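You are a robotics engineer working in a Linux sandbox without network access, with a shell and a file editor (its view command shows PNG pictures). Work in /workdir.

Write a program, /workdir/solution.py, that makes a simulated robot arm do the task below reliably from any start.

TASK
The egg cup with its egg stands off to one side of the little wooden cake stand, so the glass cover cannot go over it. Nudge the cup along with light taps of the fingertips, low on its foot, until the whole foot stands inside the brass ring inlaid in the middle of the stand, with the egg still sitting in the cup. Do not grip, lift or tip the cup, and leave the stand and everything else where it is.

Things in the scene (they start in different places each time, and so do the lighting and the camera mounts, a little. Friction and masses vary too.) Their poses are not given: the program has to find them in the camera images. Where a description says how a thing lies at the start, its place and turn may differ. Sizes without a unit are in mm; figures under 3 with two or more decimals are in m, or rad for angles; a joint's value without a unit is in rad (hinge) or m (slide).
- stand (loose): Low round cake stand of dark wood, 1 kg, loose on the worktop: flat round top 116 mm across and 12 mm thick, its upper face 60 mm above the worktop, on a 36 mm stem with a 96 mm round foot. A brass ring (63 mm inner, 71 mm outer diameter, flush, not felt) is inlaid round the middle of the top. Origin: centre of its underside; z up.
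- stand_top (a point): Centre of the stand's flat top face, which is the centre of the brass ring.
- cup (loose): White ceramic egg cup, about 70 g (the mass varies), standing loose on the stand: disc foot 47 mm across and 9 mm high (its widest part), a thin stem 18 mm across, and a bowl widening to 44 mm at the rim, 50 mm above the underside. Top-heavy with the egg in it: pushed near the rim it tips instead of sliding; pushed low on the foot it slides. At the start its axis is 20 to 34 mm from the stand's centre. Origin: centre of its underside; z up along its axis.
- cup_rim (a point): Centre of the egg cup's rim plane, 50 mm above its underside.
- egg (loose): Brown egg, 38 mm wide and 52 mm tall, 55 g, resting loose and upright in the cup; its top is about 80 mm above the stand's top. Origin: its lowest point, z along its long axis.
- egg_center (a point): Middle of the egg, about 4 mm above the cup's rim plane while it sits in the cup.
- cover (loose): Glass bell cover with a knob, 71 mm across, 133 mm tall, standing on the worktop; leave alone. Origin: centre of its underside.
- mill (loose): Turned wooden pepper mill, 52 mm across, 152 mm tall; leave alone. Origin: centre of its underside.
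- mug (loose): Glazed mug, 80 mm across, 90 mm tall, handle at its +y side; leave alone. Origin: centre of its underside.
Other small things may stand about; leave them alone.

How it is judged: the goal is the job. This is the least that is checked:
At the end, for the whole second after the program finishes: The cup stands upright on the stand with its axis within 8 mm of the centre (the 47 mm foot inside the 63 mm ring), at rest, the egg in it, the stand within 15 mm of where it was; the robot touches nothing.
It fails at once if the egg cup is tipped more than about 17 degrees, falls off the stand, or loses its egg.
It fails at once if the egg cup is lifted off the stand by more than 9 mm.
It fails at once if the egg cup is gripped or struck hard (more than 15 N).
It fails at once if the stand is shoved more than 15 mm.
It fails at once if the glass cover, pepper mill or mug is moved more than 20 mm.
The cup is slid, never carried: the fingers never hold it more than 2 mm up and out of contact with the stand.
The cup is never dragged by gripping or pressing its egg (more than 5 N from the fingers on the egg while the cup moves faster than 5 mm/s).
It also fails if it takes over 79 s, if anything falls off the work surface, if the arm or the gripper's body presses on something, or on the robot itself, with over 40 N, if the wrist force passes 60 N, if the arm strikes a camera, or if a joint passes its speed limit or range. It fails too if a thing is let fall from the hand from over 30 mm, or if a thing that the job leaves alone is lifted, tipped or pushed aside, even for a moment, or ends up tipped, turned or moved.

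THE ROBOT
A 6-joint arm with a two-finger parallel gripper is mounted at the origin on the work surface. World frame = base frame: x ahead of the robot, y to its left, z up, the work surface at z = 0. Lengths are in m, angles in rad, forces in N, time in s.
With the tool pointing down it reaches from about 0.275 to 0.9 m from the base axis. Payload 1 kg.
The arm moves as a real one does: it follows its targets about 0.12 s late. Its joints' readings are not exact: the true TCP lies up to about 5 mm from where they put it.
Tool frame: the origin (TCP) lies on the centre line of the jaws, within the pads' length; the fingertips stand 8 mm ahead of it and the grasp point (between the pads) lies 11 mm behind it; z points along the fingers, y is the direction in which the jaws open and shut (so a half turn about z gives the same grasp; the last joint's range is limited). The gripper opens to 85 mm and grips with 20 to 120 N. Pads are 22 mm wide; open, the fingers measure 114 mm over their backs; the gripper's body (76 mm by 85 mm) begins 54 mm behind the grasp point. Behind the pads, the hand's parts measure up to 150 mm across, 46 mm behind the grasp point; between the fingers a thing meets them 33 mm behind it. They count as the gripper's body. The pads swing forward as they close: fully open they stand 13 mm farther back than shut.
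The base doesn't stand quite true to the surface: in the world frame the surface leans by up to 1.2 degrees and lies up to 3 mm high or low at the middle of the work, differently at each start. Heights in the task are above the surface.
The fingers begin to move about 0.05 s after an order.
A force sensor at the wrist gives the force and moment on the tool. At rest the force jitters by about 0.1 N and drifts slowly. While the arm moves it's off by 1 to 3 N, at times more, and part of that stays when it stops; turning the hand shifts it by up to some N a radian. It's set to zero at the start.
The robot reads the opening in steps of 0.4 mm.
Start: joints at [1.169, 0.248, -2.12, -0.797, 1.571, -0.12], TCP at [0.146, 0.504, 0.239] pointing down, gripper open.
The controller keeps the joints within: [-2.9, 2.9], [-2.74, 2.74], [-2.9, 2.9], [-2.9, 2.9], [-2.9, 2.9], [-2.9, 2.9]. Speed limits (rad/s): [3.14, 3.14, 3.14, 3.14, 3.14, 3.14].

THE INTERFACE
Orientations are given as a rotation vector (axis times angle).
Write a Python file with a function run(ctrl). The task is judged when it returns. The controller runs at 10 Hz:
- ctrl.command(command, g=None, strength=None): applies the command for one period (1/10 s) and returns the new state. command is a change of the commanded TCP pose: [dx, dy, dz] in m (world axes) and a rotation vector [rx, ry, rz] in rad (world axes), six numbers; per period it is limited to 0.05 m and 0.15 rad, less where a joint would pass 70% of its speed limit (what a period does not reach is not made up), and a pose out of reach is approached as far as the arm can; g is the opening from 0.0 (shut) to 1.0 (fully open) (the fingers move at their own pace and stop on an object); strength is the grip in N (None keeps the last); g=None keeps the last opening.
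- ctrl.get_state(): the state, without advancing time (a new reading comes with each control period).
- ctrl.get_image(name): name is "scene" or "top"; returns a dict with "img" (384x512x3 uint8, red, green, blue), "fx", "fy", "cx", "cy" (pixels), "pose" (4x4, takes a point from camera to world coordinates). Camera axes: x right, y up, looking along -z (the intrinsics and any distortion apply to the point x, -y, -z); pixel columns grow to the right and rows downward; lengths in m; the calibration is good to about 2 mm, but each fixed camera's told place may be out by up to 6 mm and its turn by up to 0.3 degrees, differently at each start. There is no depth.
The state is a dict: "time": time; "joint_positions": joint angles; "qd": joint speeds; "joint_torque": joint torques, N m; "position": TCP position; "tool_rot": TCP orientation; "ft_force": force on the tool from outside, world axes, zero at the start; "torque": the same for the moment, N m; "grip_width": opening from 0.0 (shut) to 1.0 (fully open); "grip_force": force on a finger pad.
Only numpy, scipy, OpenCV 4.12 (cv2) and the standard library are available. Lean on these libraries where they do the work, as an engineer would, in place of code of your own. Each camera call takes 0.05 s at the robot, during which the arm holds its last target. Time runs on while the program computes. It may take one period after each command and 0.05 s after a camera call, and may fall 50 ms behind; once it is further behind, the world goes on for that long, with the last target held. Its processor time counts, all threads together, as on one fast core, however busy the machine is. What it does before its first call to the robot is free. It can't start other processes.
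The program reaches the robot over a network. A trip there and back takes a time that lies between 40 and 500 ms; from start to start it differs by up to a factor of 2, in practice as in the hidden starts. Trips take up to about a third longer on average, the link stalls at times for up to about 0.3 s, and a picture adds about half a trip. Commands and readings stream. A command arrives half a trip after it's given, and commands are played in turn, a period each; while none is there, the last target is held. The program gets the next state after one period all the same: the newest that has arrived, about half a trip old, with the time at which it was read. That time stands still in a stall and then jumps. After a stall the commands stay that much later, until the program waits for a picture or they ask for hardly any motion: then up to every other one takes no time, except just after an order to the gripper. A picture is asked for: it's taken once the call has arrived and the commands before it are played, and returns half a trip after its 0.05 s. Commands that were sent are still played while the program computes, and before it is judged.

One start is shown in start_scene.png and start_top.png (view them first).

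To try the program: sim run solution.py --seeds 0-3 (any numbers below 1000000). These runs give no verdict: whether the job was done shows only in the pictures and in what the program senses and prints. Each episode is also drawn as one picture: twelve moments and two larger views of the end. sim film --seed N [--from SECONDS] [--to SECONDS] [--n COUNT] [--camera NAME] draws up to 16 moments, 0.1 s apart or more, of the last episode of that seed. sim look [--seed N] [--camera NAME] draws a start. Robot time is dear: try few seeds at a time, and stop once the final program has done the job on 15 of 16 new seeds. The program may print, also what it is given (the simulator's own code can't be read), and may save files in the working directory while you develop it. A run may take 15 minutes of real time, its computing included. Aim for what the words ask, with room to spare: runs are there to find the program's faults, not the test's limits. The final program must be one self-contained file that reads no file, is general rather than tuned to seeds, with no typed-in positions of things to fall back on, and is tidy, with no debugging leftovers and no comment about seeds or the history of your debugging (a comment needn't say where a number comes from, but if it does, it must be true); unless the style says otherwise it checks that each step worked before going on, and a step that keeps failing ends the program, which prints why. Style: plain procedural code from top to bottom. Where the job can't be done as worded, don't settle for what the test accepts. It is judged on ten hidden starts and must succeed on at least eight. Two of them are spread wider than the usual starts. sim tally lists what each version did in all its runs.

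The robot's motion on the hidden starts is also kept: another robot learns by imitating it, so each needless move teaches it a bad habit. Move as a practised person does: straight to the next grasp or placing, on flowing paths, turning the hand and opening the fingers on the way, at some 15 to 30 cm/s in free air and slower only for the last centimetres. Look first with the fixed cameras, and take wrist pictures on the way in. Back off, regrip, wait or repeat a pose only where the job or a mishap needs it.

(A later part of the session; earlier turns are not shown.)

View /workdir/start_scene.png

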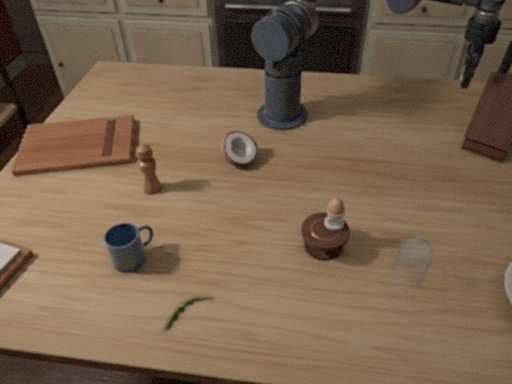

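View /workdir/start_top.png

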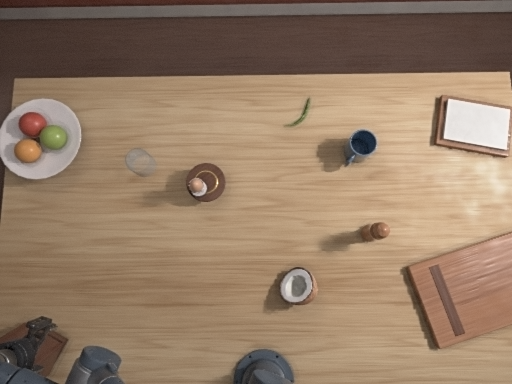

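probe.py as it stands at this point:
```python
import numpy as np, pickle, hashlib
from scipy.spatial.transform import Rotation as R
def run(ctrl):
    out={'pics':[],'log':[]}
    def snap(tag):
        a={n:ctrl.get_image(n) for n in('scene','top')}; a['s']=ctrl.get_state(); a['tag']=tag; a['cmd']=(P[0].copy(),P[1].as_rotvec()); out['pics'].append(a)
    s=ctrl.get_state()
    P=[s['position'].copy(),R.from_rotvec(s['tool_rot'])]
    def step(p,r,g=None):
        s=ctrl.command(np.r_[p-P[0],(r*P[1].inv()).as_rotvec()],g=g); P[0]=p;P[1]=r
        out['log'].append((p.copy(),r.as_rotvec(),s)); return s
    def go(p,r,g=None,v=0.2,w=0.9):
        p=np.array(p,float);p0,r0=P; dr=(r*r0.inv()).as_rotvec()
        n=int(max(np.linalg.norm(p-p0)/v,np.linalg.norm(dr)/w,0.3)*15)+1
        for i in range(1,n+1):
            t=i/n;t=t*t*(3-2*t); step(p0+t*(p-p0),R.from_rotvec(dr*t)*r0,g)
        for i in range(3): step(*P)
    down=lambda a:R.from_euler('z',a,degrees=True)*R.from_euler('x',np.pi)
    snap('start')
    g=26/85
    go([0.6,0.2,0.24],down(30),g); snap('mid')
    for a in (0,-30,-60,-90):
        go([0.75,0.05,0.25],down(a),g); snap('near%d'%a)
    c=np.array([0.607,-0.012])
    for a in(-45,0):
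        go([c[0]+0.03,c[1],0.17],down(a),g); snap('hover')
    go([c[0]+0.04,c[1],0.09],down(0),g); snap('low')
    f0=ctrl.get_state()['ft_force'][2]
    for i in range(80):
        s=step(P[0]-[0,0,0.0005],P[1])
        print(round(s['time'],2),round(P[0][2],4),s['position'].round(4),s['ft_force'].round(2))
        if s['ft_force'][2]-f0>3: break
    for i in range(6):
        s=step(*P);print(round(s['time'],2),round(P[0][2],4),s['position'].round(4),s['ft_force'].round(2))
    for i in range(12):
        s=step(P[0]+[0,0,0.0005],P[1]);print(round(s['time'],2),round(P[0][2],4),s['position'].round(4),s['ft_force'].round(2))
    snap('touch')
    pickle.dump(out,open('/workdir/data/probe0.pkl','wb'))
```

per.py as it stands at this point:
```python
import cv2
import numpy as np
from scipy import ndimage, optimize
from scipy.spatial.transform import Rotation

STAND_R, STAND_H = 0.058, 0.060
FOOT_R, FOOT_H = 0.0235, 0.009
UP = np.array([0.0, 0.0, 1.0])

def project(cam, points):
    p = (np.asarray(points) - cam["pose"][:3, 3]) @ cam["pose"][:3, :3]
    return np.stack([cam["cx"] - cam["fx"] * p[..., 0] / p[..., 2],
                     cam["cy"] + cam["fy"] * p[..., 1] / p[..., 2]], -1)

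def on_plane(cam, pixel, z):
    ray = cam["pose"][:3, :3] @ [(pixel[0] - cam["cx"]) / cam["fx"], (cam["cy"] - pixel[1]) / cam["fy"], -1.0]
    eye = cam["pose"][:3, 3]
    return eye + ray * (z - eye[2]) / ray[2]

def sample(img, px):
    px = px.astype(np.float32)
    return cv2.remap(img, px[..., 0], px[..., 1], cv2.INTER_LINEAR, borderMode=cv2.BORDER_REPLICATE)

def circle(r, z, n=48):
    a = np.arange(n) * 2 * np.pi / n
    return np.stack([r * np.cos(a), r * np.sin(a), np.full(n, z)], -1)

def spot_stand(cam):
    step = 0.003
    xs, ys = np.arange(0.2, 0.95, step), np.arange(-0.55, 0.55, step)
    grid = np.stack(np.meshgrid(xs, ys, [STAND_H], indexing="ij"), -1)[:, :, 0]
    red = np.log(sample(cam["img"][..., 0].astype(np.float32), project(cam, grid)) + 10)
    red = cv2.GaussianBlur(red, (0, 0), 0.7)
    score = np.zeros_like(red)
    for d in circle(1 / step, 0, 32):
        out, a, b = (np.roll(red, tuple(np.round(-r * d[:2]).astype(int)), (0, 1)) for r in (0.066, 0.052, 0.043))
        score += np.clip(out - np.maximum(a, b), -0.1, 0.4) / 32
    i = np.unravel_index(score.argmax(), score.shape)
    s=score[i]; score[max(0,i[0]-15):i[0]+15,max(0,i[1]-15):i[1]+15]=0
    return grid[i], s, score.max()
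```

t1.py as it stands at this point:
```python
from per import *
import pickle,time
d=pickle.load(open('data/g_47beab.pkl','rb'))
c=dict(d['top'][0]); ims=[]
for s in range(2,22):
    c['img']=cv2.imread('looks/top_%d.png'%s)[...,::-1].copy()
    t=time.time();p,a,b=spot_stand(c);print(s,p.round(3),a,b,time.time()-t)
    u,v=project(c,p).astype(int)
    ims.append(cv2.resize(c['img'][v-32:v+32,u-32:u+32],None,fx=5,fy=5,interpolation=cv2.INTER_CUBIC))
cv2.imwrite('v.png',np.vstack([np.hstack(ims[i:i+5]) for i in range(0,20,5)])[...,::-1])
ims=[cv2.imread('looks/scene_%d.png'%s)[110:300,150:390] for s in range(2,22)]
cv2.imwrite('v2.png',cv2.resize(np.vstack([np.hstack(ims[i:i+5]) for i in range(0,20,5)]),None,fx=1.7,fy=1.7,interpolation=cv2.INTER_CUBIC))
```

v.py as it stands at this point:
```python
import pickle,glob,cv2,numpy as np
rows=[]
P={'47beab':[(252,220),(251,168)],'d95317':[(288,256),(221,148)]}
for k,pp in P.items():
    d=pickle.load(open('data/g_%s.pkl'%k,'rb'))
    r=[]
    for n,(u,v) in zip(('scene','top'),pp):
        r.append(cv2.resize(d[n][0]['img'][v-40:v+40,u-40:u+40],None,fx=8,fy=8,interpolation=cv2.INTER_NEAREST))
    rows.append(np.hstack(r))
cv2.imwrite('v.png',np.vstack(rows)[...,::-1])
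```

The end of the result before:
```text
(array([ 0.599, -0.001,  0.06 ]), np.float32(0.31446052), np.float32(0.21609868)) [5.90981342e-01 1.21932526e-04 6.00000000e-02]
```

```bash
cd /workdir; sed -i 's/\[0.607,-0.012\]/[0.595,0.0]/; s/c\[0\]+0.04/c[0]+0.036/' probe.py; sim run probe.py --seeds 0; cat > v.py <<'E'
import pickle,cv2,numpy as np
from per import *
d=pickle.load(open('data/probe0.pkl','rb'))
rows={'scene':[],'top':[]}
for p in d['pics']:
    print(p['tag'],p['s']['position'].round(4),p['cmd'][0].round(4),p['s']['tool_rot'].round(3),p['s']['joint_positions'].round(3),p['s']['grip_width'],p['s']['ft_force'].round(2))
    for n in rows:
        u,v=project(p[n],p['s']['position']+[0,0,0.04])
        rows[n].append(cv2.resize(cv2.getRectSubPix(p[n]['img'],(130,130),(round(u)+.5,round(v)+.5)),None,fx=3,fy=3,interpolation=cv2.INTER_CUBIC))
a=rows['scene']+rows['top']
cv2.imwrite('v.png',np.vstack([np.hstack(a[i:i+5]) for i in range(0,20,5)])[...,::-1])
E
python3 v.py
```

View /workdir/v.png

```text
seed 0: ran (33.21 s)
  peaks (forces smoothed over 0.04 s; joint_speed as a share of its limit): {'wrist_N': 16.4, 'joint_speed': 0.29}
  printed:
    23.27 0.0895 [0.6327 0.0039 0.0967] [ 0.91 -0.87 -0.12]
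    23.38 0.089 [0.6327 0.0042 0.0967] [ 1.01 -0.85 -0.11]
    23.48 0.0885 [0.6326 0.0043 0.0967] [ 0.98 -0.99 -0.05]
    23.57 0.088 [0.6327 0.0043 0.0967] [ 1.17 -0.8   0.  ]
    23.68 0.0875 [0.6325 0.0044 0.0961] [ 0.38 -0.85  0.25]
    23.77 0.087 [0.6327 0.0043 0.0958] [ 0.85 -0.75  0.29]
    23.88 0.0865 [0.6327 0.0044 0.0952] [ 0.89 -0.86 -0.19]
    23.97 0.086 [0.6327 0.0043 0.0949] [ 0.84 -0.83 -0.15]
    24.06 0.0855 [0.6328 0.0044 0.0945] [ 0.81 -0.86 -0.42]
    24.06 0.085 [0.6328 0.0044 0.0945] [ 0.81 -0.86 -0.42]
    24.06 0.0845 [0.6328 0.0044 0.0945] [ 0.81 -0.86 -0.42]
    24.38 0.084 [0.6328 0.0044 0.093 ] [ 0.84 -1.17 -0.09]
    24.48 0.0835 [0.6329 0.0044 0.0929] [ 0.98 -0.96 -0.24]
    24.57 0.083 [0.6329 0.0044 0.0928] [ 1.05 -0.94  0.1 ]
    24.68 0.0825 [0.6329 0.0044 0.0923] [ 0.95 -0.8   0.3 ]
    24.78 0.082 [0.6329 0.0044 0.0918] [ 0.33 -0.75  0.13]
    24.88 0.0815 [0.6329 0.0043 0.0913] [ 0.6  -0.68  0.11]
    24.98 0.081 [0.633  0.0043 0.0908] [ 0.7  -0.92  0.16]
    25.07 0.0805 [0.633  0.0043 0.0904] [ 0.96 -0.74  0.06]
    25.17 0.08 [0.633  0.0043 0.09  ] [ 0.82 -0.86 -0.14]
    25.27 0.0795 [0.633  0.0043 0.0895] [ 0.82 -1.18 -0.17]
    25.38 0.079 [0.6331 0.0044 0.0889] [ 0.8  -0.88  0.11]
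    25.48 0.0785 [0.6331 0.0044 0.0885] [ 1.05 -0.66 -0.11]
    25.58 0.078 [0.6331 0.0043 0.0879] [ 1.24 -0.91 -0.2 ]
    25.68 0.0775 [0.6331 0.0043 0.0875] [ 0.77 -0.83  0.22]
    25.77 0.077 [0.6331 0.0044 0.087 ] [ 0.81 -0.63  0.44]
    25.88 0.0765 [0.6332 0.0044 0.0865] [ 0.82 -0.79  0.23]
    25.97 0.076 [0.6332 0.0043 0.086 ] [ 0.66 -0.94  0.55]
    26.08 0.0755 [0.6332 0.0043 0.0855] [ 0.7  -0.86  0.52]
    26.18 0.075 [0.6332 0.0043 0.085 ] [ 0.83 -0.92  0.17]
    26.27 0.0745 [0.6332 0.0043 0.0845] [ 0.53 -1.08  0.1 ]
    26.38 0.074 [0.6332 0.0043 0.0841] [ 0.98 -1.18  0.15]
    26.48 0.0735 [0.6332 0.0043 0.0835] [ 0.79 -1.03  0.2 ]
    26.57 0.073 [0.6332 0.0043 0.0831] [ 0.7  -1.15  0.09]
    26.68 0.0725 [0.6332 0.0043 0.0825] [ 0.58 -0.79  0.06]
    26.78 0.072 [0.6329 0.0044 0.0818] [ 0.8  -1.38 -0.03]
    26.88 0.0715 [0.6329 0.0043 0.0813] [ 0.55 -1.04  0.01]
    26.92 0.071 [0.6329 0.0044 0.0811] [ 0.8  -0.98 -0.09]
    26.92 0.0705 [0.6329 0.0044 0.0811] [ 0.8  -0.98 -0.09]
    27.17 0.07 [0.6329 0.0044 0.0799] [ 0.83 -1.   -0.05]
    27.28 0.0695 [0.6328 0.0044 0.0792] [ 1.02 -0.79 -0.2 ]
    27.36 0.069 [0.6329 0.0043 0.079 ] [ 0.84 -0.79 -0.22]
    27.47 0.0685 [0.6329 0.0044 0.0785] [ 0.9  -0.69  0.22]
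    27.57 0.068 [0.6329 0.0044 0.0779] [ 0.87 -0.59  0.14]
    27.68 0.0675 [0.6329 0.0044 0.0774] [ 0.77 -0.82 -0.32]
    27.77 0.067 [0.6329 0.0044 0.077 ] [ 0.89 -0.64  0.14]
    27.88 0.0665 [0.6329 0.0044 0.0764] [ 0.72 -0.81 -0.15]
    27.98 0.066 [0.6329 0.0044 0.0759] [ 0.5  -0.99  0.  ]
    28.07 0.0655 [0.6328 0.0043 0.0754] [ 0.75 -0.83  0.54]
    28.17 0.065 [0.6328 0.0043 0.075 ] [ 1.01 -0.53  0.18]
    28.27 0.0645 [0.6328 0.0044 0.0744] [ 0.59 -0.85 -0.08]
    28.38 0.064 [0.6328 0.0043 0.0739] [ 0.99 -0.88  0.15]
    28.42 0.0635 [0.6328 0.0043 0.0737] [ 0.49 -0.7   0.44]
    28.42 0.063 [0.6328 0.0043 0.0737] [ 0.49 -0.7   0.44]
    28.68 0.0625 [0.6328 0.0044 0.0723] [ 1.04 -0.7   0.02]
    28.78 0.062 [0.6328 0.0044 0.0719] [ 0.08 -0.72  1.69]
    28.88 0.0615 [0.6329 0.0044 0.0719] [-1.82 -0.81  3.65]
    28.98 0.0615 [0.6329 0.0044 0.0718] [-3.75 -0.39  6.43]
    29.07 0.0615 [0.6333 0.0043 0.0718] [-4.1  -1.08  7.81]
    29.18 0.0615 [0.6336 0.0043 0.0718] [-4.99 -1.13  9.45]
    29.28 0.0615 [0.6339 0.0042 0.0718] [-5.47 -1.37 10.83]
    29.36 0.0615 [0.6342 0.0042 0.0718] [-5.84 -1.34 12.37]
    29.48 0.0615 [0.6345 0.0042 0.0717] [-6.28 -1.15 13.95]
    29.56 0.062 [0.6347 0.0042 0.0718] [-6.82 -1.11 14.46]
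    29.68 0.0625 [0.6347 0.0042 0.0717] [-6.69 -1.18 14.47]
    29.78 0.063 [0.6347 0.0042 0.0717] [-6.81 -1.17 14.51]
    29.88 0.0635 [0.6347 0.0042 0.0717] [-6.74 -0.94 14.55]
    29.98 0.064 [0.6347 0.0042 0.0717] [-6.77 -0.96 14.64]
    30.07 0.0645 [0.6346 0.0042 0.0717] [-6.7  -1.27 14.48]
    30.15 0.065 [0.6347 0.0042 0.0717] [-6.84 -1.37 14.62]
    30.15 0.0655 [0.6347 0.0042 0.0717] [-6.84 -1.37 14.62]
    30.38 0.066 [0.6347 0.0042 0.0717] [-6.33 -1.11 14.02]
    30.48 0.0665 [0.6346 0.0042 0.0718] [-4.6  -1.17 10.62]
    30.57 0.067 [0.6346 0.0042 0.0718] [-3.06 -1.44  9.23]
    30.68 0.0675 [0.6345 0.0042 0.0718] [-0.63 -1.21  6.44]
seed 0 drawn, picture: /workdir/pics/film_3_0.png
1 run
start [0.1441 0.4998 0.2322] [0.1441 0.4999 0.2324] [ 2.504  1.882 -0.026] [ 1.169  0.254 -2.127 -0.791  1.571 -0.12 ] 1.0014871194379389 [-0.13 -0.1  -0.22]
mid [0.6018 0.2044 0.2469] [0.6  0.2  0.24] [-3.032 -0.812 -0.029] [ 0.227  0.448 -1.788 -0.684  1.574 -0.296] 0.30814988290398126 [ 0.49  0.03 -0.32]
near0 [0.7518 0.0545 0.2569] [0.75 0.05 0.25] [3.139 0.    0.029] [-0.011  0.679 -1.342 -0.469  1.569 -0.011] 0.30814988290398126 [ 0.71 -0.67  0.21]
near-30 [0.7518 0.0544 0.2568] [0.75 0.05 0.25] [ 3.028 -0.811  0.027] [-0.008  0.681 -1.337 -0.462  1.56   0.515] 0.30814988290398126 [ 0.56 -1.44 -0.17]
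near-60 [0.7519 0.0543 0.2569] [0.75 0.05 0.25] [ 2.711 -1.565  0.023] [-0.006  0.683 -1.328 -0.448  1.554  1.041] 0.30814988290398126 [ 0.65 -1.78 -0.15]
near-90 [0.7519 0.0544 0.2569] [0.75 0.05 0.25] [ 2.211 -2.211  0.018] [-0.006  0.686 -1.317 -0.43   1.552  1.565] 0.30814988290398126 [ 0.06 -2.16  0.13]
hover [0.6269 0.0043 0.1769] [0.625 0.    0.17 ] [ 2.894 -1.199  0.025] [-0.089  0.555 -1.88  -0.877  1.557  0.697] 0.30814988290398126 [ 0.72 -1.56 -0.07]
hover [0.6269 0.0044 0.1769] [0.625 0.    0.17 ] [ 3.139 -0.     0.029] [-0.093  0.555 -1.886 -0.888  1.57  -0.093] 0.30814988290398126 [ 0.98 -0.73 -0.13]
low [0.6326 0.0038 0.0967] [0.631 0.    0.09 ] [ 3.139e+00 -2.000e-03  2.800e-02] [-0.093  0.731 -1.901 -1.079  1.57  -0.092] 0.30814988290398126 [ 0.76 -0.83  0.06]
touch [0.6329 0.0044 0.0744] [0.631  0.     0.0675] [ 3.139e+00 -1.000e-03  2.900e-02] [-0.092  0.782 -1.901 -1.131  1.57  -0.092] 0.30814988290398126 [ 0.85 -0.75 -0.04]
```

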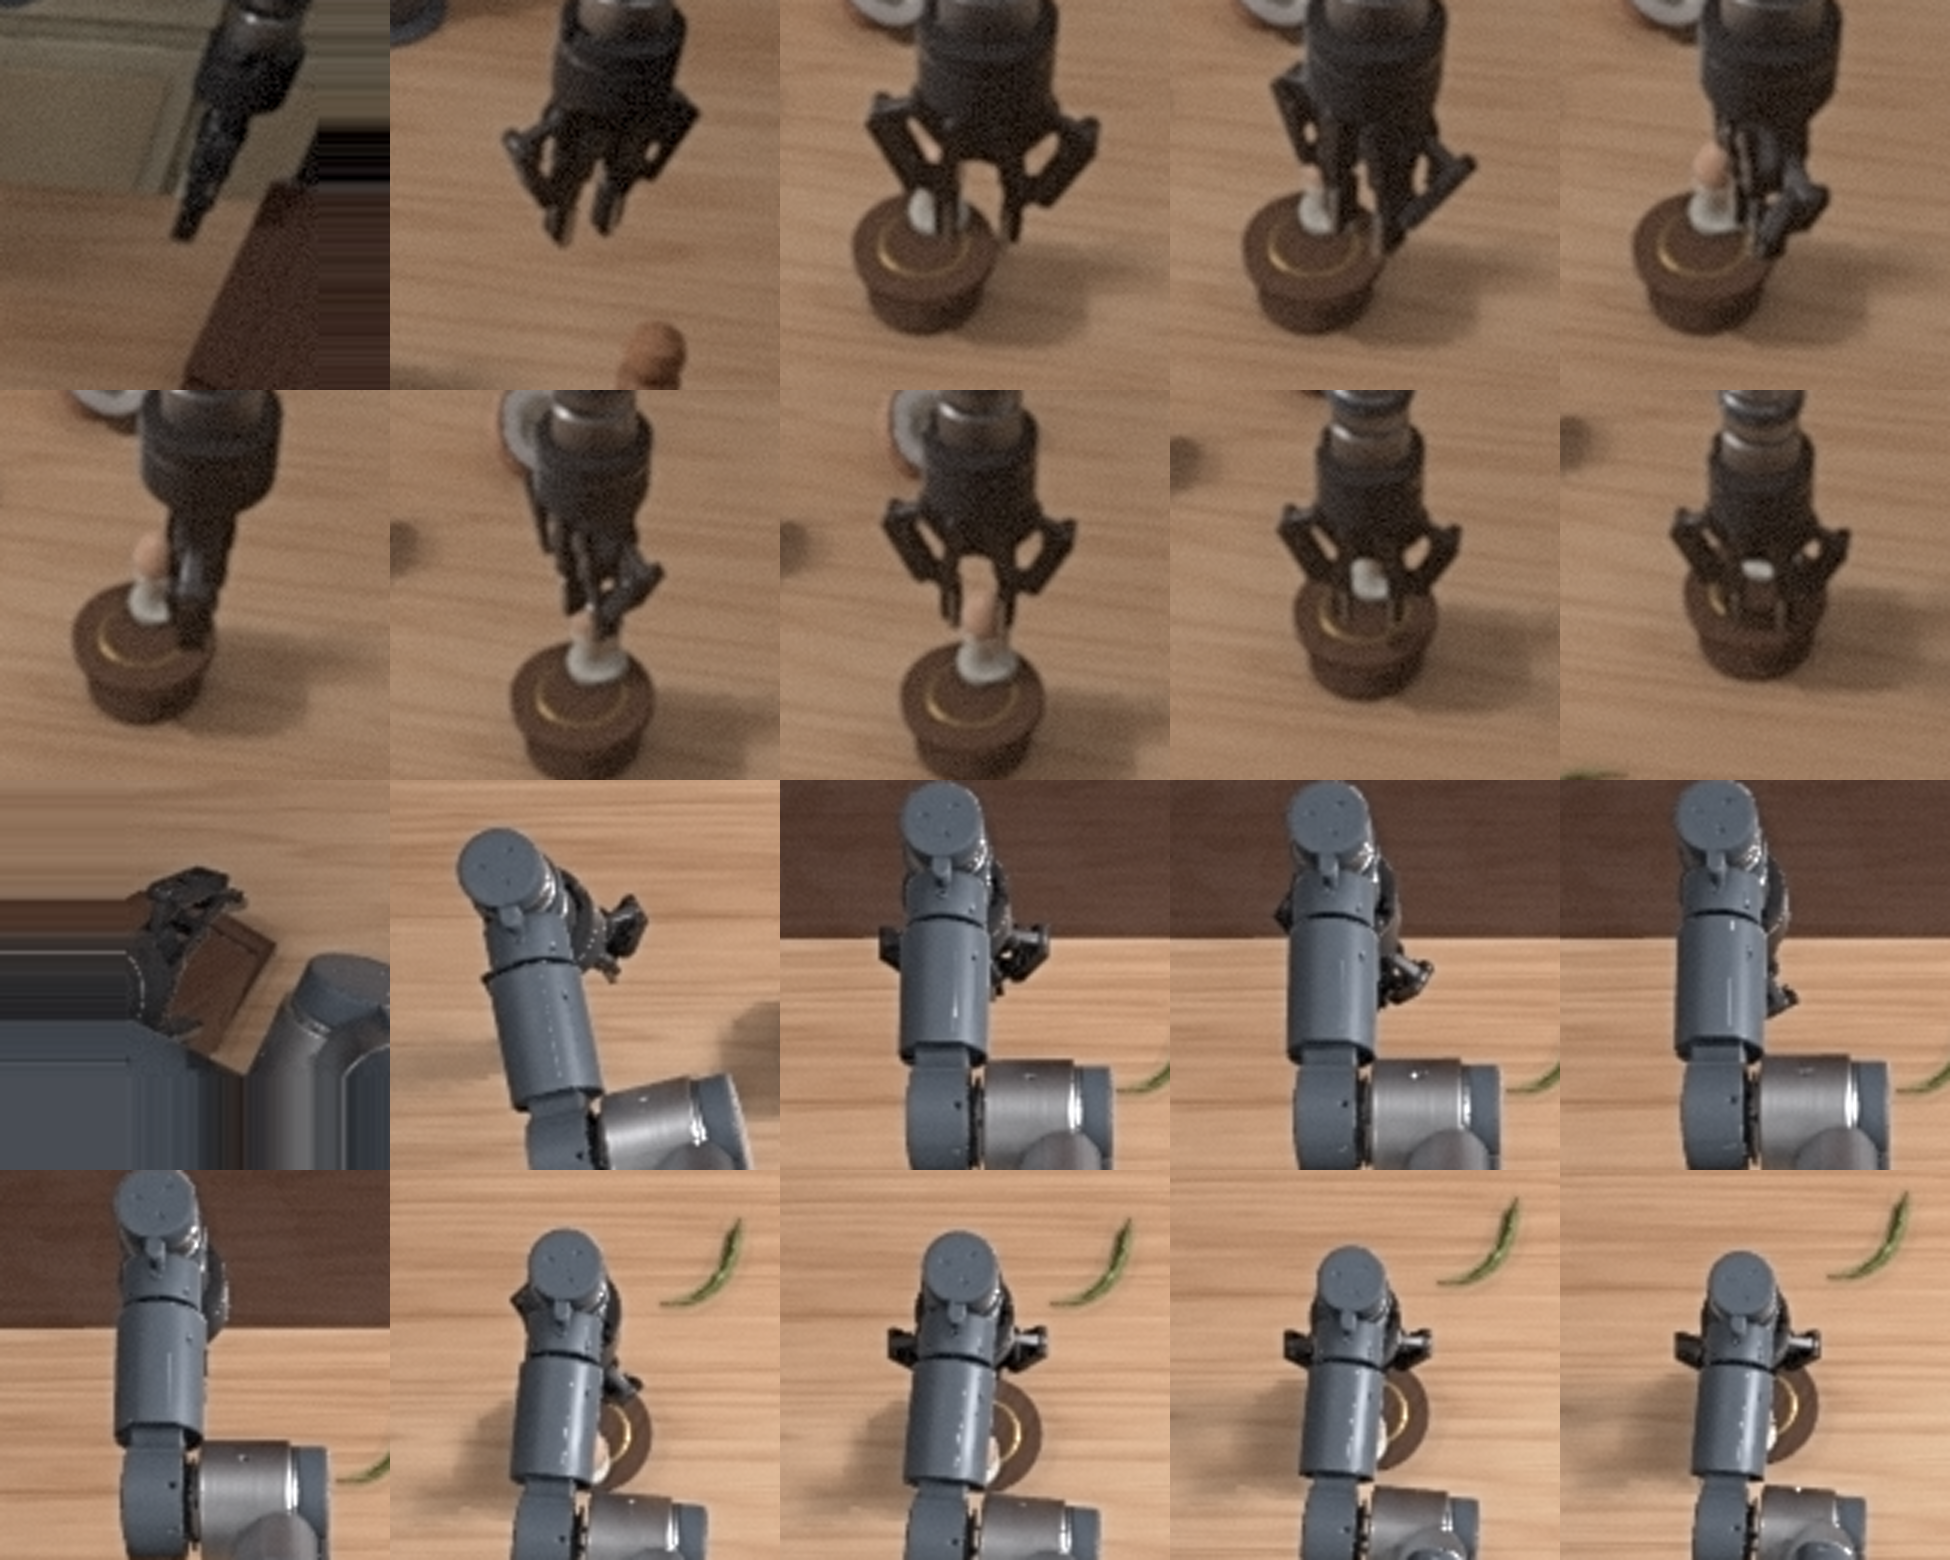

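```bash
cd /workdir; cat >> per.py <<'E'


def disc(r, z0, z1):
    return np.vstack([circle(r, z0), circle(r, z1)])

STAND = [disc(0.058, -0.012, 0), disc(0.048, -0.060, -0.050)]
CUP = [disc(FOOT_R, 0, FOOT_H), disc(0.009, 0, 0.03), np.vstack([circle(0.011, 0.024), circle(0.019, 0.036), circle(0.022, 0.05)]),
       np.vstack([circle(0.019 * np.cos(a), 0.054 + 0.026 * np.sin(a)) for a in np.linspace(0, 1.5, 6)])]

def hull(cam, part):
    corners = cv2.convexHull(project(cam, part).astype(np.float32))[:, 0].astype(float)
    sides = np.roll(corners, -1, 0) - corners
    lengths = np.linalg.norm(sides, axis=1) + 1e-9
    return corners, sides[:, ::-1] * [1, -1] / lengths[:, None], lengths

def outside(shape, px):
    corners, normals, _ = shape
    return (px @ normals.T - (corners * normals).sum(1)).max(1)

def outline(cam, parts, screens=()):
    shapes = [hull(cam, p) for p in parts]
    hiding = [hull(cam, p) for p in screens]
    points, normals = [], []
    for shape in shapes:
        corners, side_normals, lengths = shape
        ends = np.cumsum(lengths)
        along = np.arange(0, ends[-1], 1.0)
        i = np.searchsorted(ends, along, side="right")
        n = side_normals[i]
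        px = corners[i] + n[:, ::-1] * [-1, 1] * (along - ends[i] + lengths[i])[:, None]
        keep = np.ones(len(px), bool)
        for other in shapes:
            if other is not shape:
                keep &= (outside(other, px) > 0) & (outside(other, px + 2.5 * n) > 0)
        for other in hiding:
            keep &= outside(other, px) > 2
        points.append(px[keep]); normals.append(n[keep])
    return np.vstack(points), np.vstack(normals)

def edges(grey, px, normals):
    t = np.arange(-2.5, 2.51, 0.25)
    profile = sample(grey, px[:, None] + t[:, None] * normals[:, None])
    slope = ndimage.gaussian_filter1d(profile, 2.0, axis=1, order=1, mode="nearest") * 4
    k = slope[:, 3:-3].argmax(1) + 3
    a, b, c = (slope[np.arange(len(k)), k + j] for j in (-1, 0, 1))
    peak = (b > a) & (b > c)
    return t[k] + 0.125 * (a - c) / np.minimum(a - 2 * b + c, -1e-6) * peak, b * peak

def fit_outline(grey, px, normals, reach):
    r = np.arange(-reach, reach + 0.5)
    shifts = np.stack(np.meshgrid(r, r), -1).reshape(-1, 1, 2)
    rise = sample(grey, px + shifts + normals) - sample(grey, px + shifts - normals)
    shift = shifts[np.clip(rise, -10, 40).mean(1).argmax(), 0]
    design = np.c_[normals, np.ones(len(px))]
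    for _ in range(3):
        offset, slope = edges(grey, px + shift, normals)
        w = np.clip((slope - 4) / 10, 0, 1)
        fit = optimize.least_squares(lambda x: np.r_[w * (design @ x - offset), x[2]], np.zeros(3), loss="cauchy", f_scale=0.35).x
        shift = shift + fit[:2]
    res=design @ fit - offset
    return shift, np.mean((w > 0.3) & (np.abs(res) < 0.6)), fit[2], np.median(np.abs(res[w>.3]))

def draw(cam, px, centre, size=70, z=8):
    u,v=np.round(centre).astype(int); h=size//2
    im=cv2.copyMakeBorder(cam['img'],200,200,200,200,cv2.BORDER_CONSTANT)[200+v-h:200+v+h,200+u-h:200+u+h]
    im=cv2.resize(np.uint8(255*(im/255.)**.7),None,fx=z,fy=z,interpolation=cv2.INTER_CUBIC)
    for p in px: cv2.circle(im,tuple(np.round((p-[u-h,v-h]+.5)*z-.5).astype(int)),1,(0,255,0),-1)
    return im
E
cat > hm.py <<'E'
from per import *
import pickle
def link(pins,hw):
    a=np.arange(12)*np.pi/6
    return np.array([[s*hw,y+r*np.cos(t),z+r*np.sin(t)] for y,z,r in pins for t in a for s in(-1,1)])/1000
P0=dict(pw=11,pt=7.5,tip=8, fy=20.5,fz=-36.5,fr=6, cy=38.5,cz=-43,cr=5,fw=13.5, f2y=23,f2z=-15,f2r=3,
 sw=19.5,sy=13.2,sz=-93.6,sr=6, ky=60,kz=-85,kr=6,cw=11, dy=30.6,dz=-99.6,dr=6,dw=11, br=37.5,b0=-160,b1=-125,ny=37,nz=-95,nr=6,nw=30,n2y=15,n2z=-86,n2r=6)
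def hand(P,h=13.1):
    globals().update(P)
    side=[np.array([[s*pw,y,z] for s in(-1,1) for y in(h,h+pt) for z in(tip,-29.5)])/1000,
      link([(fy,fz,fr),(cy,cz,cr),(f2y,f2z,f2r)],fw), link([(fy,fz,fr),(sy,sz,sr)],sw),
      link([(cy,cz,cr),(ky,kz,kr)],cw), link([(ky,kz,kr),(dy,dz,dr)],dw)]
    body=np.vstack([disc(br/1000,b0/1000,b1/1000),link([(ny,nz,nr),(-ny,nz,nr)],nw*.6),link([(n2y,n2z,n2r),(-n2y,n2z,n2r)],nw)])
    return side+[p*[1,-1,1] for p in side]+[body]
def screens(s):
    q=s['joint_positions'][0]; rad=np.array([np.cos(q),np.sin(q),0]); tan=np.array([-rad[1],rad[0],0])
    top=s['position']+[0,0,0.3]
    box=np.array([top+a*rad+b*tan+c*UP for a in(0.03,-0.25) for b in(-.03,.03) for c in(-.03,.03)])
    return [box, place([disc(0.036,-0.34,-0.15)],s)[0]]
def place(parts,s):
    r=Rotation.from_rotvec(s['tool_rot']); return [r.apply(p)+s['position'] for p in parts]
if __name__=='__main__':
    d=pickle.load(open('data/probe0.pkl','rb')); ims=[]
    for n in('scene','top'):
      for i in (1,2,3,5,7):
        p=d['pics'][i]; c=p[n]; g=c['img'][...,0].astype(np.float32)
        sc=screens(p['s'])
        px,nr_=outline(c,place(hand(P0),p['s']),sc)
        r=fit_outline(g,px,nr_,7); print(n,p['tag'],r)
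        ims.append(draw(c,np.vstack([px,outline(c,sc)[0]])+r[0],project(c,p['s']['position']+[0,0,0.07]),100,4))
    cv2.imwrite('v.png',np.vstack([np.hstack(ims[i:i+5]) for i in (0,5)])[...,::-1])
E
python3 hm.py
```

View /workdir/v.png

```text
scene mid (array([ 2.18647233, -3.66113167]), np.float64(0.47282608695652173), np.float64(-0.3723901116461721), np.float64(0.4230650480793554))
scene near0 (array([ 2.32951298, -2.78080995]), np.float64(0.3469387755102041), np.float64(-0.4251961470812514), np.float64(0.5563948344419452))
scene near-30 (array([ 4.23068646, -5.40439283]), np.float64(0.3743016759776536), np.float64(-0.6157362399717577), np.float64(0.4950046754044216))
scene near-90 (array([ 2.4492158 , -2.78829248]), np.float64(0.34523809523809523), np.float64(-1.1106557616622814), np.float64(0.4730464472639302))
scene hover (array([ 1.76306415, -3.03499301]), np.float64(0.35807860262008734), np.float64(-0.4087895349794422), np.float64(0.7116786116111574))
top mid (array([-1.82403147, -1.93709224]), np.float64(0.49411764705882355), np.float64(-0.19949328746481382), np.float64(0.4123488498253476))
top near0 (array([-1.79508602, -2.0803939 ]), np.float64(0.5370370370370371), np.float64(-0.30942287323823914), np.float64(0.3190178485893817))
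top near-30 (array([-6.04693859, -0.24353584]), np.float64(0.375), np.float64(-0.09401213251894153), np.float64(0.3555173108740034))
top near-90 (array([-3.34013827, -9.47108914]), np.float64(0.6666666666666666), np.float64(-0.033001533035778345), np.float64(0.33840902636376147))
top hover (array([-1.35579223, -2.03419788]), np.float64(0.5555555555555556), np.float64(-0.24680623028618778), np.float64(0.4750897693646059))
```

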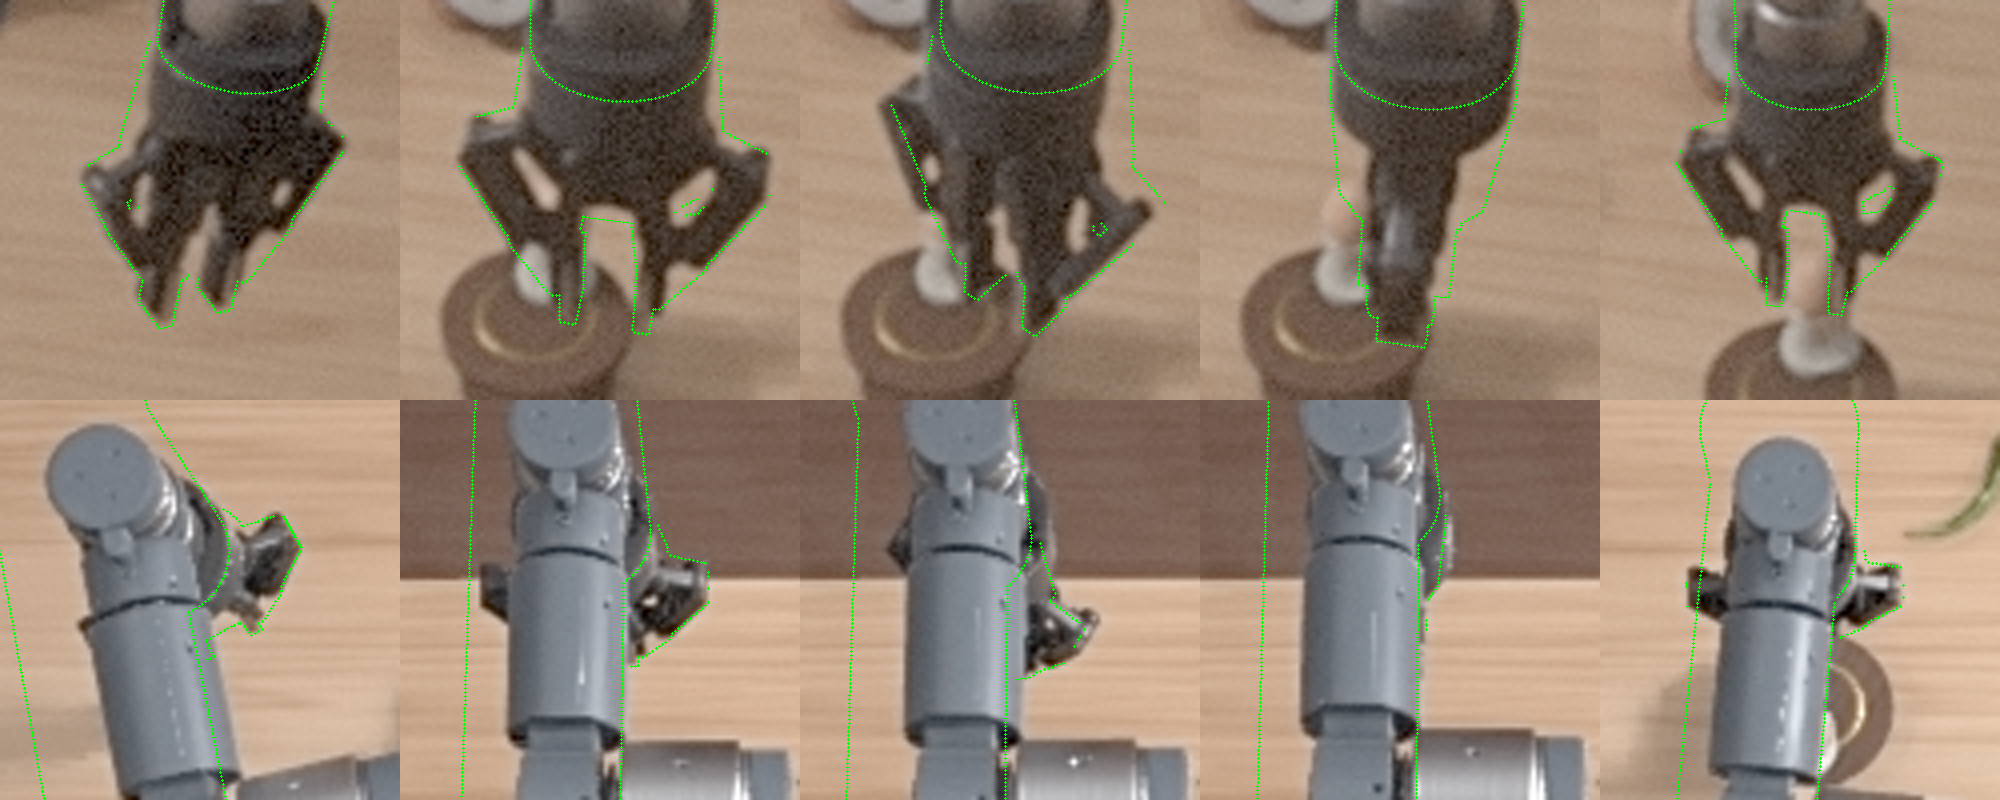

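```bash
cd /workdir; python3 - <<'E'
s=open('per.py').read()
a=s.index('def spot_stand'); b=s.index('def disc')
s=s[:a]+'''def spot_stand(cam):
    step = 0.003
    xs, ys = np.arange(0.2, 0.95, step), np.arange(-0.55, 0.55, step)
    grid = np.stack(np.meshgrid(xs, ys, [STAND_H], indexing="ij"), -1)[:, :, 0]
    plan = np.log(sample(cam["img"].astype(np.float32), project(cam, grid)) + 10)
    plan = cv2.GaussianBlur(plan, (0, 0), 0.7)
    red, blue = plan[..., 0], plan[..., 2]
    score = np.zeros_like(red)
    for d in circle(1 / step, 0, 32):
        table, edge, wood = (np.roll(c, tuple(np.round(-r * d[:2]).astype(int)), (0, 1))
                             for c, r in ((red, 0.066), (red, 0.052), (np.maximum(red, blue + 0.2), 0.043)))
        score += np.clip(table - np.maximum(edge, wood), -0.1, 0.4) / 32
    score[cv2.blur(red - blue, (21, 21)) < 0.1] = 0
    i = np.unravel_index(score.argmax(), score.shape)
    s=score[i]; score[max(0,i[0]-15):i[0]+15,max(0,i[1]-15):i[1]+15]=0
    return grid[i], s, score.max()

'''+s[b:]+'''

def channel(cam, k):
    return cam["img"][..., k].astype(np.float32)

def at(parts, p):
    return [q + p for q in parts]

def spot_cup(cam, stand):
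    r = np.arange(-0.042, 0.0421, 0.002)
    offsets = np.array([[x, y, 0] for x in r for y in r if np.hypot(x, y) < 0.043])
    blue = cv2.GaussianBlur(channel(cam, 2), (0, 0), 1.0)
    body = np.vstack([circle(0.019, FOOT_H, 24), circle(0.010, FOOT_H, 12)])
    return stand + offsets[sample(blue, project(cam, stand + offsets[:, None] + body)).mean(1).argmax()]

def see_stand(cam, stand, cup, reach):
    px, n = outline(cam, at(STAND, stand), at(CUP, cup))
    r = fit_outline(channel(cam, 0), px, n, reach)
    return project(cam, stand) + r[0], r, px + r[0]

def see_cup(cam, stand, cup):
    px, n = outline(cam, at(CUP, cup))
    keep = outside(hull(cam, STAND[0] + stand), px) < -1.5
    r = fit_outline(-channel(cam, 2), px[keep], n[keep], 3)
    return on_plane(cam, project(cam, cup) + r[0], stand[2]), r, px[keep] + r[0]

def survey(top):
    stand, s, s2 = spot_stand(top)
    cup = spot_cup(top, stand)
    for _ in range(2):
        pix, r1, p1 = see_stand(top, stand, cup, 3)
        stand = on_plane(top, pix, STAND_H)
        cup, r2, p2 = see_cup(top, stand, cup)
    return stand, cup, (s, s2, r1, r2, np.vstack([p1, p2]))
'''
open('per.py','w').write(s)
E
cat > t1.py <<'E'
from per import *
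import pickle,time
d=pickle.load(open('data/g_47beab.pkl','rb'))
c=dict(d['top'][0]); ims=[]
for s in range(2,22):
    c['img']=cv2.imread('looks/top_%d.png'%s)[...,::-1].copy()
    t=time.time();p,cup,i=survey(c);print(s,p.round(3),(1000*(cup-p)[:2]).round(1),round(1000*np.linalg.norm(cup-p),1),np.round(i[:2],2),np.round(i[2][1:],2),np.round(i[3][1:],2),round(time.time()-t,2))
    ims.append(draw(c,i[4],project(c,p),50,7))
cv2.imwrite('v.png',np.vstack([np.hstack(ims[i:i+5]) for i in range(0,20,5)])[...,::-1])
ims=[]
for k in('47beab','d95317'):
    d=pickle.load(open('data/g_%s.pkl'%k,'rb'))
    for j in range(3):
        p,cup,i=survey(d['top'][j]); c=d['scene'][j]
        pix,r,px=see_stand(c,p,cup,12); print(p.round(4),(cup-p).round(4),pix.round(2),r)
    ims.append(draw(c,np.vstack([px,outline(c,at(CUP,cup))[0]+r[0]]),pix,80,9))
cv2.imwrite('v2.png',np.hstack(ims)[...,::-1])
E
python3 t1.py
```

View /workdir/v.png

View /workdir/v2.png

```text
2 [ 0.435 -0.108  0.06 ] [28.2 -7. ] 29.0 [0.3  0.21] [ 0.95 -0.68  0.1 ] [0.9  0.09 0.14] 0.12
3 [ 0.577 -0.113  0.06 ] [-12.3 -17.9] 21.7 [0.35 0.23] [ 0.99 -0.49  0.1 ] [ 0.88 -0.41  0.2 ] 0.12
4 [ 0.525 -0.01   0.06 ] [ -5.7 -46.8] 47.1 [0.29 0.2 ] [ 1.   -0.78  0.12] [ 0.41 -0.47  0.6 ] 0.14
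5 [0.475 0.107 0.06 ] [-5.1 19.1] 19.7 [0.37 0.2 ] [ 1.   -0.42  0.11] [ 0.93 -0.12  0.18] 0.11
6 [ 0.535 -0.011  0.06 ] [ -7.6 -30.7] 31.6 [0.28 0.18] [ 0.95 -0.38  0.1 ] [ 0.96 -0.29  0.16] 0.12
7 [0.577 0.048 0.06 ] [-23.6  -1.1] 23.6 [0.37 0.22] [ 0.98 -0.41  0.11] [ 0.83 -0.08  0.12] 0.12
8 [0.53  0.127 0.06 ] [31.8 -0.1] 31.8 [0.31 0.19] [ 1.   -0.35  0.15] [0.9  0.05 0.14] 0.12
9 [ 0.49  -0.079  0.06 ] [-24.8  13.6] 28.2 [0.32 0.22] [ 0.98 -0.68  0.08] [ 0.91 -0.16  0.16] 0.11
10 [ 0.657 -0.141  0.06 ] [-13.4  22.6] 26.3 [0.33 0.2 ] [ 1.   -0.67  0.13] [ 0.85 -0.18  0.21] 0.12
11 [0.431 0.018 0.06 ] [-7.9 20.9] 22.3 [0.35 0.22] [ 1.   -0.74  0.09] [ 0.96 -0.2   0.14] 0.16
12 [0.466 0.159 0.06 ] [ 11.2 -23. ] 25.6 [0.3  0.19] [ 0.94 -0.43  0.13] [ 0.86 -0.07  0.13] 0.13
13 [0.61  0.112 0.06 ] [ 17.7 -14.6] 22.9 [0.27 0.16] [ 0.93 -0.48  0.12] [ 0.94 -0.18  0.13] 0.12
14 [0.495 0.076 0.06 ] [-17.8 -23.2] 29.2 [0.28 0.24] [ 0.96 -0.37  0.11] [ 0.89 -0.2   0.18] 0.11
15 [ 0.655 -0.021  0.06 ] [-14.9 -23.6] 27.9 [0.26 0.17] [ 0.96 -0.57  0.1 ] [ 0.87 -0.39  0.16] 0.12
16 [ 0.569 -0.136  0.06 ] [29.8 -1.3] 29.8 [0.24 0.18] [ 0.9  -0.53  0.13] [ 0.87 -0.03  0.12] 0.1
17 [ 0.678 -0.133  0.06 ] [-11.   19.3] 22.2 [0.29 0.2 ] [ 0.95 -0.29  0.1 ] [ 0.85 -0.2   0.19] 0.12
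18 [ 0.578 -0.006  0.06 ] [30.3 -9.9] 31.9 [0.25 0.2 ] [ 0.86 -0.54  0.17] [ 1.   -0.15  0.1 ] 0.17
19 [ 0.548 -0.005  0.06 ] [ 3.9 22.7] 23.1 [0.31 0.15] [ 0.97 -0.54  0.11] [ 0.86 -0.26  0.2 ] 0.16
20 [ 0.443 -0.085  0.06 ] [ 10.1 -25. ] 27.0 [0.28 0.25] [ 0.98 -0.49  0.12] [ 1.   -0.25  0.2 ] 0.11
21 [0.496 0.098 0.06 ] [-16.9  22.1] 27.8 [0.27 0.16] [ 0.98 -0.14  0.09] [ 0.88 -0.13  0.18] 0.1
[ 6.054e-01 -2.000e-04  6.000e-02] [-0.0293  0.0072  0.    ] [251.73 223.51] (array([ 0.63646763, -5.30075921]), np.float64(0.9481481481481482), np.float64(-0.6517375968192648), np.float64(0.15559741139323557))
[ 6.054e-01 -2.000e-04  6.000e-02] [-0.0293  0.0073  0.    ] [251.76 223.5 ] (array([ 0.66081836, -5.3081772 ]), np.float64(0.9185185185185185), np.float64(-0.6724438460397293), np.float64(0.17643422333736136))
[ 6.054e-01 -2.000e-04  6.000e-02] [-0.0293  0.0072  0.    ] [251.73 223.52] (array([ 0.63102896, -5.28539742]), np.float64(0.9111111111111111), np.float64(-0.6661609461798103), np.float64(0.157776684548654))
[0.6576 0.1013 0.06  ] [0.0231 0.0074 0.    ] [287.4  251.03] (array([-4.94519593,  3.67757535]), np.float64(0.9038461538461539), np.float64(-0.5547247239082743), np.float64(0.20931896313584197))
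[0.6576 0.1013 0.06  ] [0.023  0.0073 0.    ] [287.37 251.12] (array([-4.97245365,  3.75374193]), np.float64(0.8717948717948718), np.float64(-0.5130028870804724), np.float64(0.2291707692420638))
[0.6576 0.1012 0.06  ] [0.0231 0.0074 0.    ] [287.38 251.14] (array([-4.94258884,  3.78967939]), np.float64(0.864516129032258), np.float64(-0.479385932497918), np.float64(0.2261898841406445))
```

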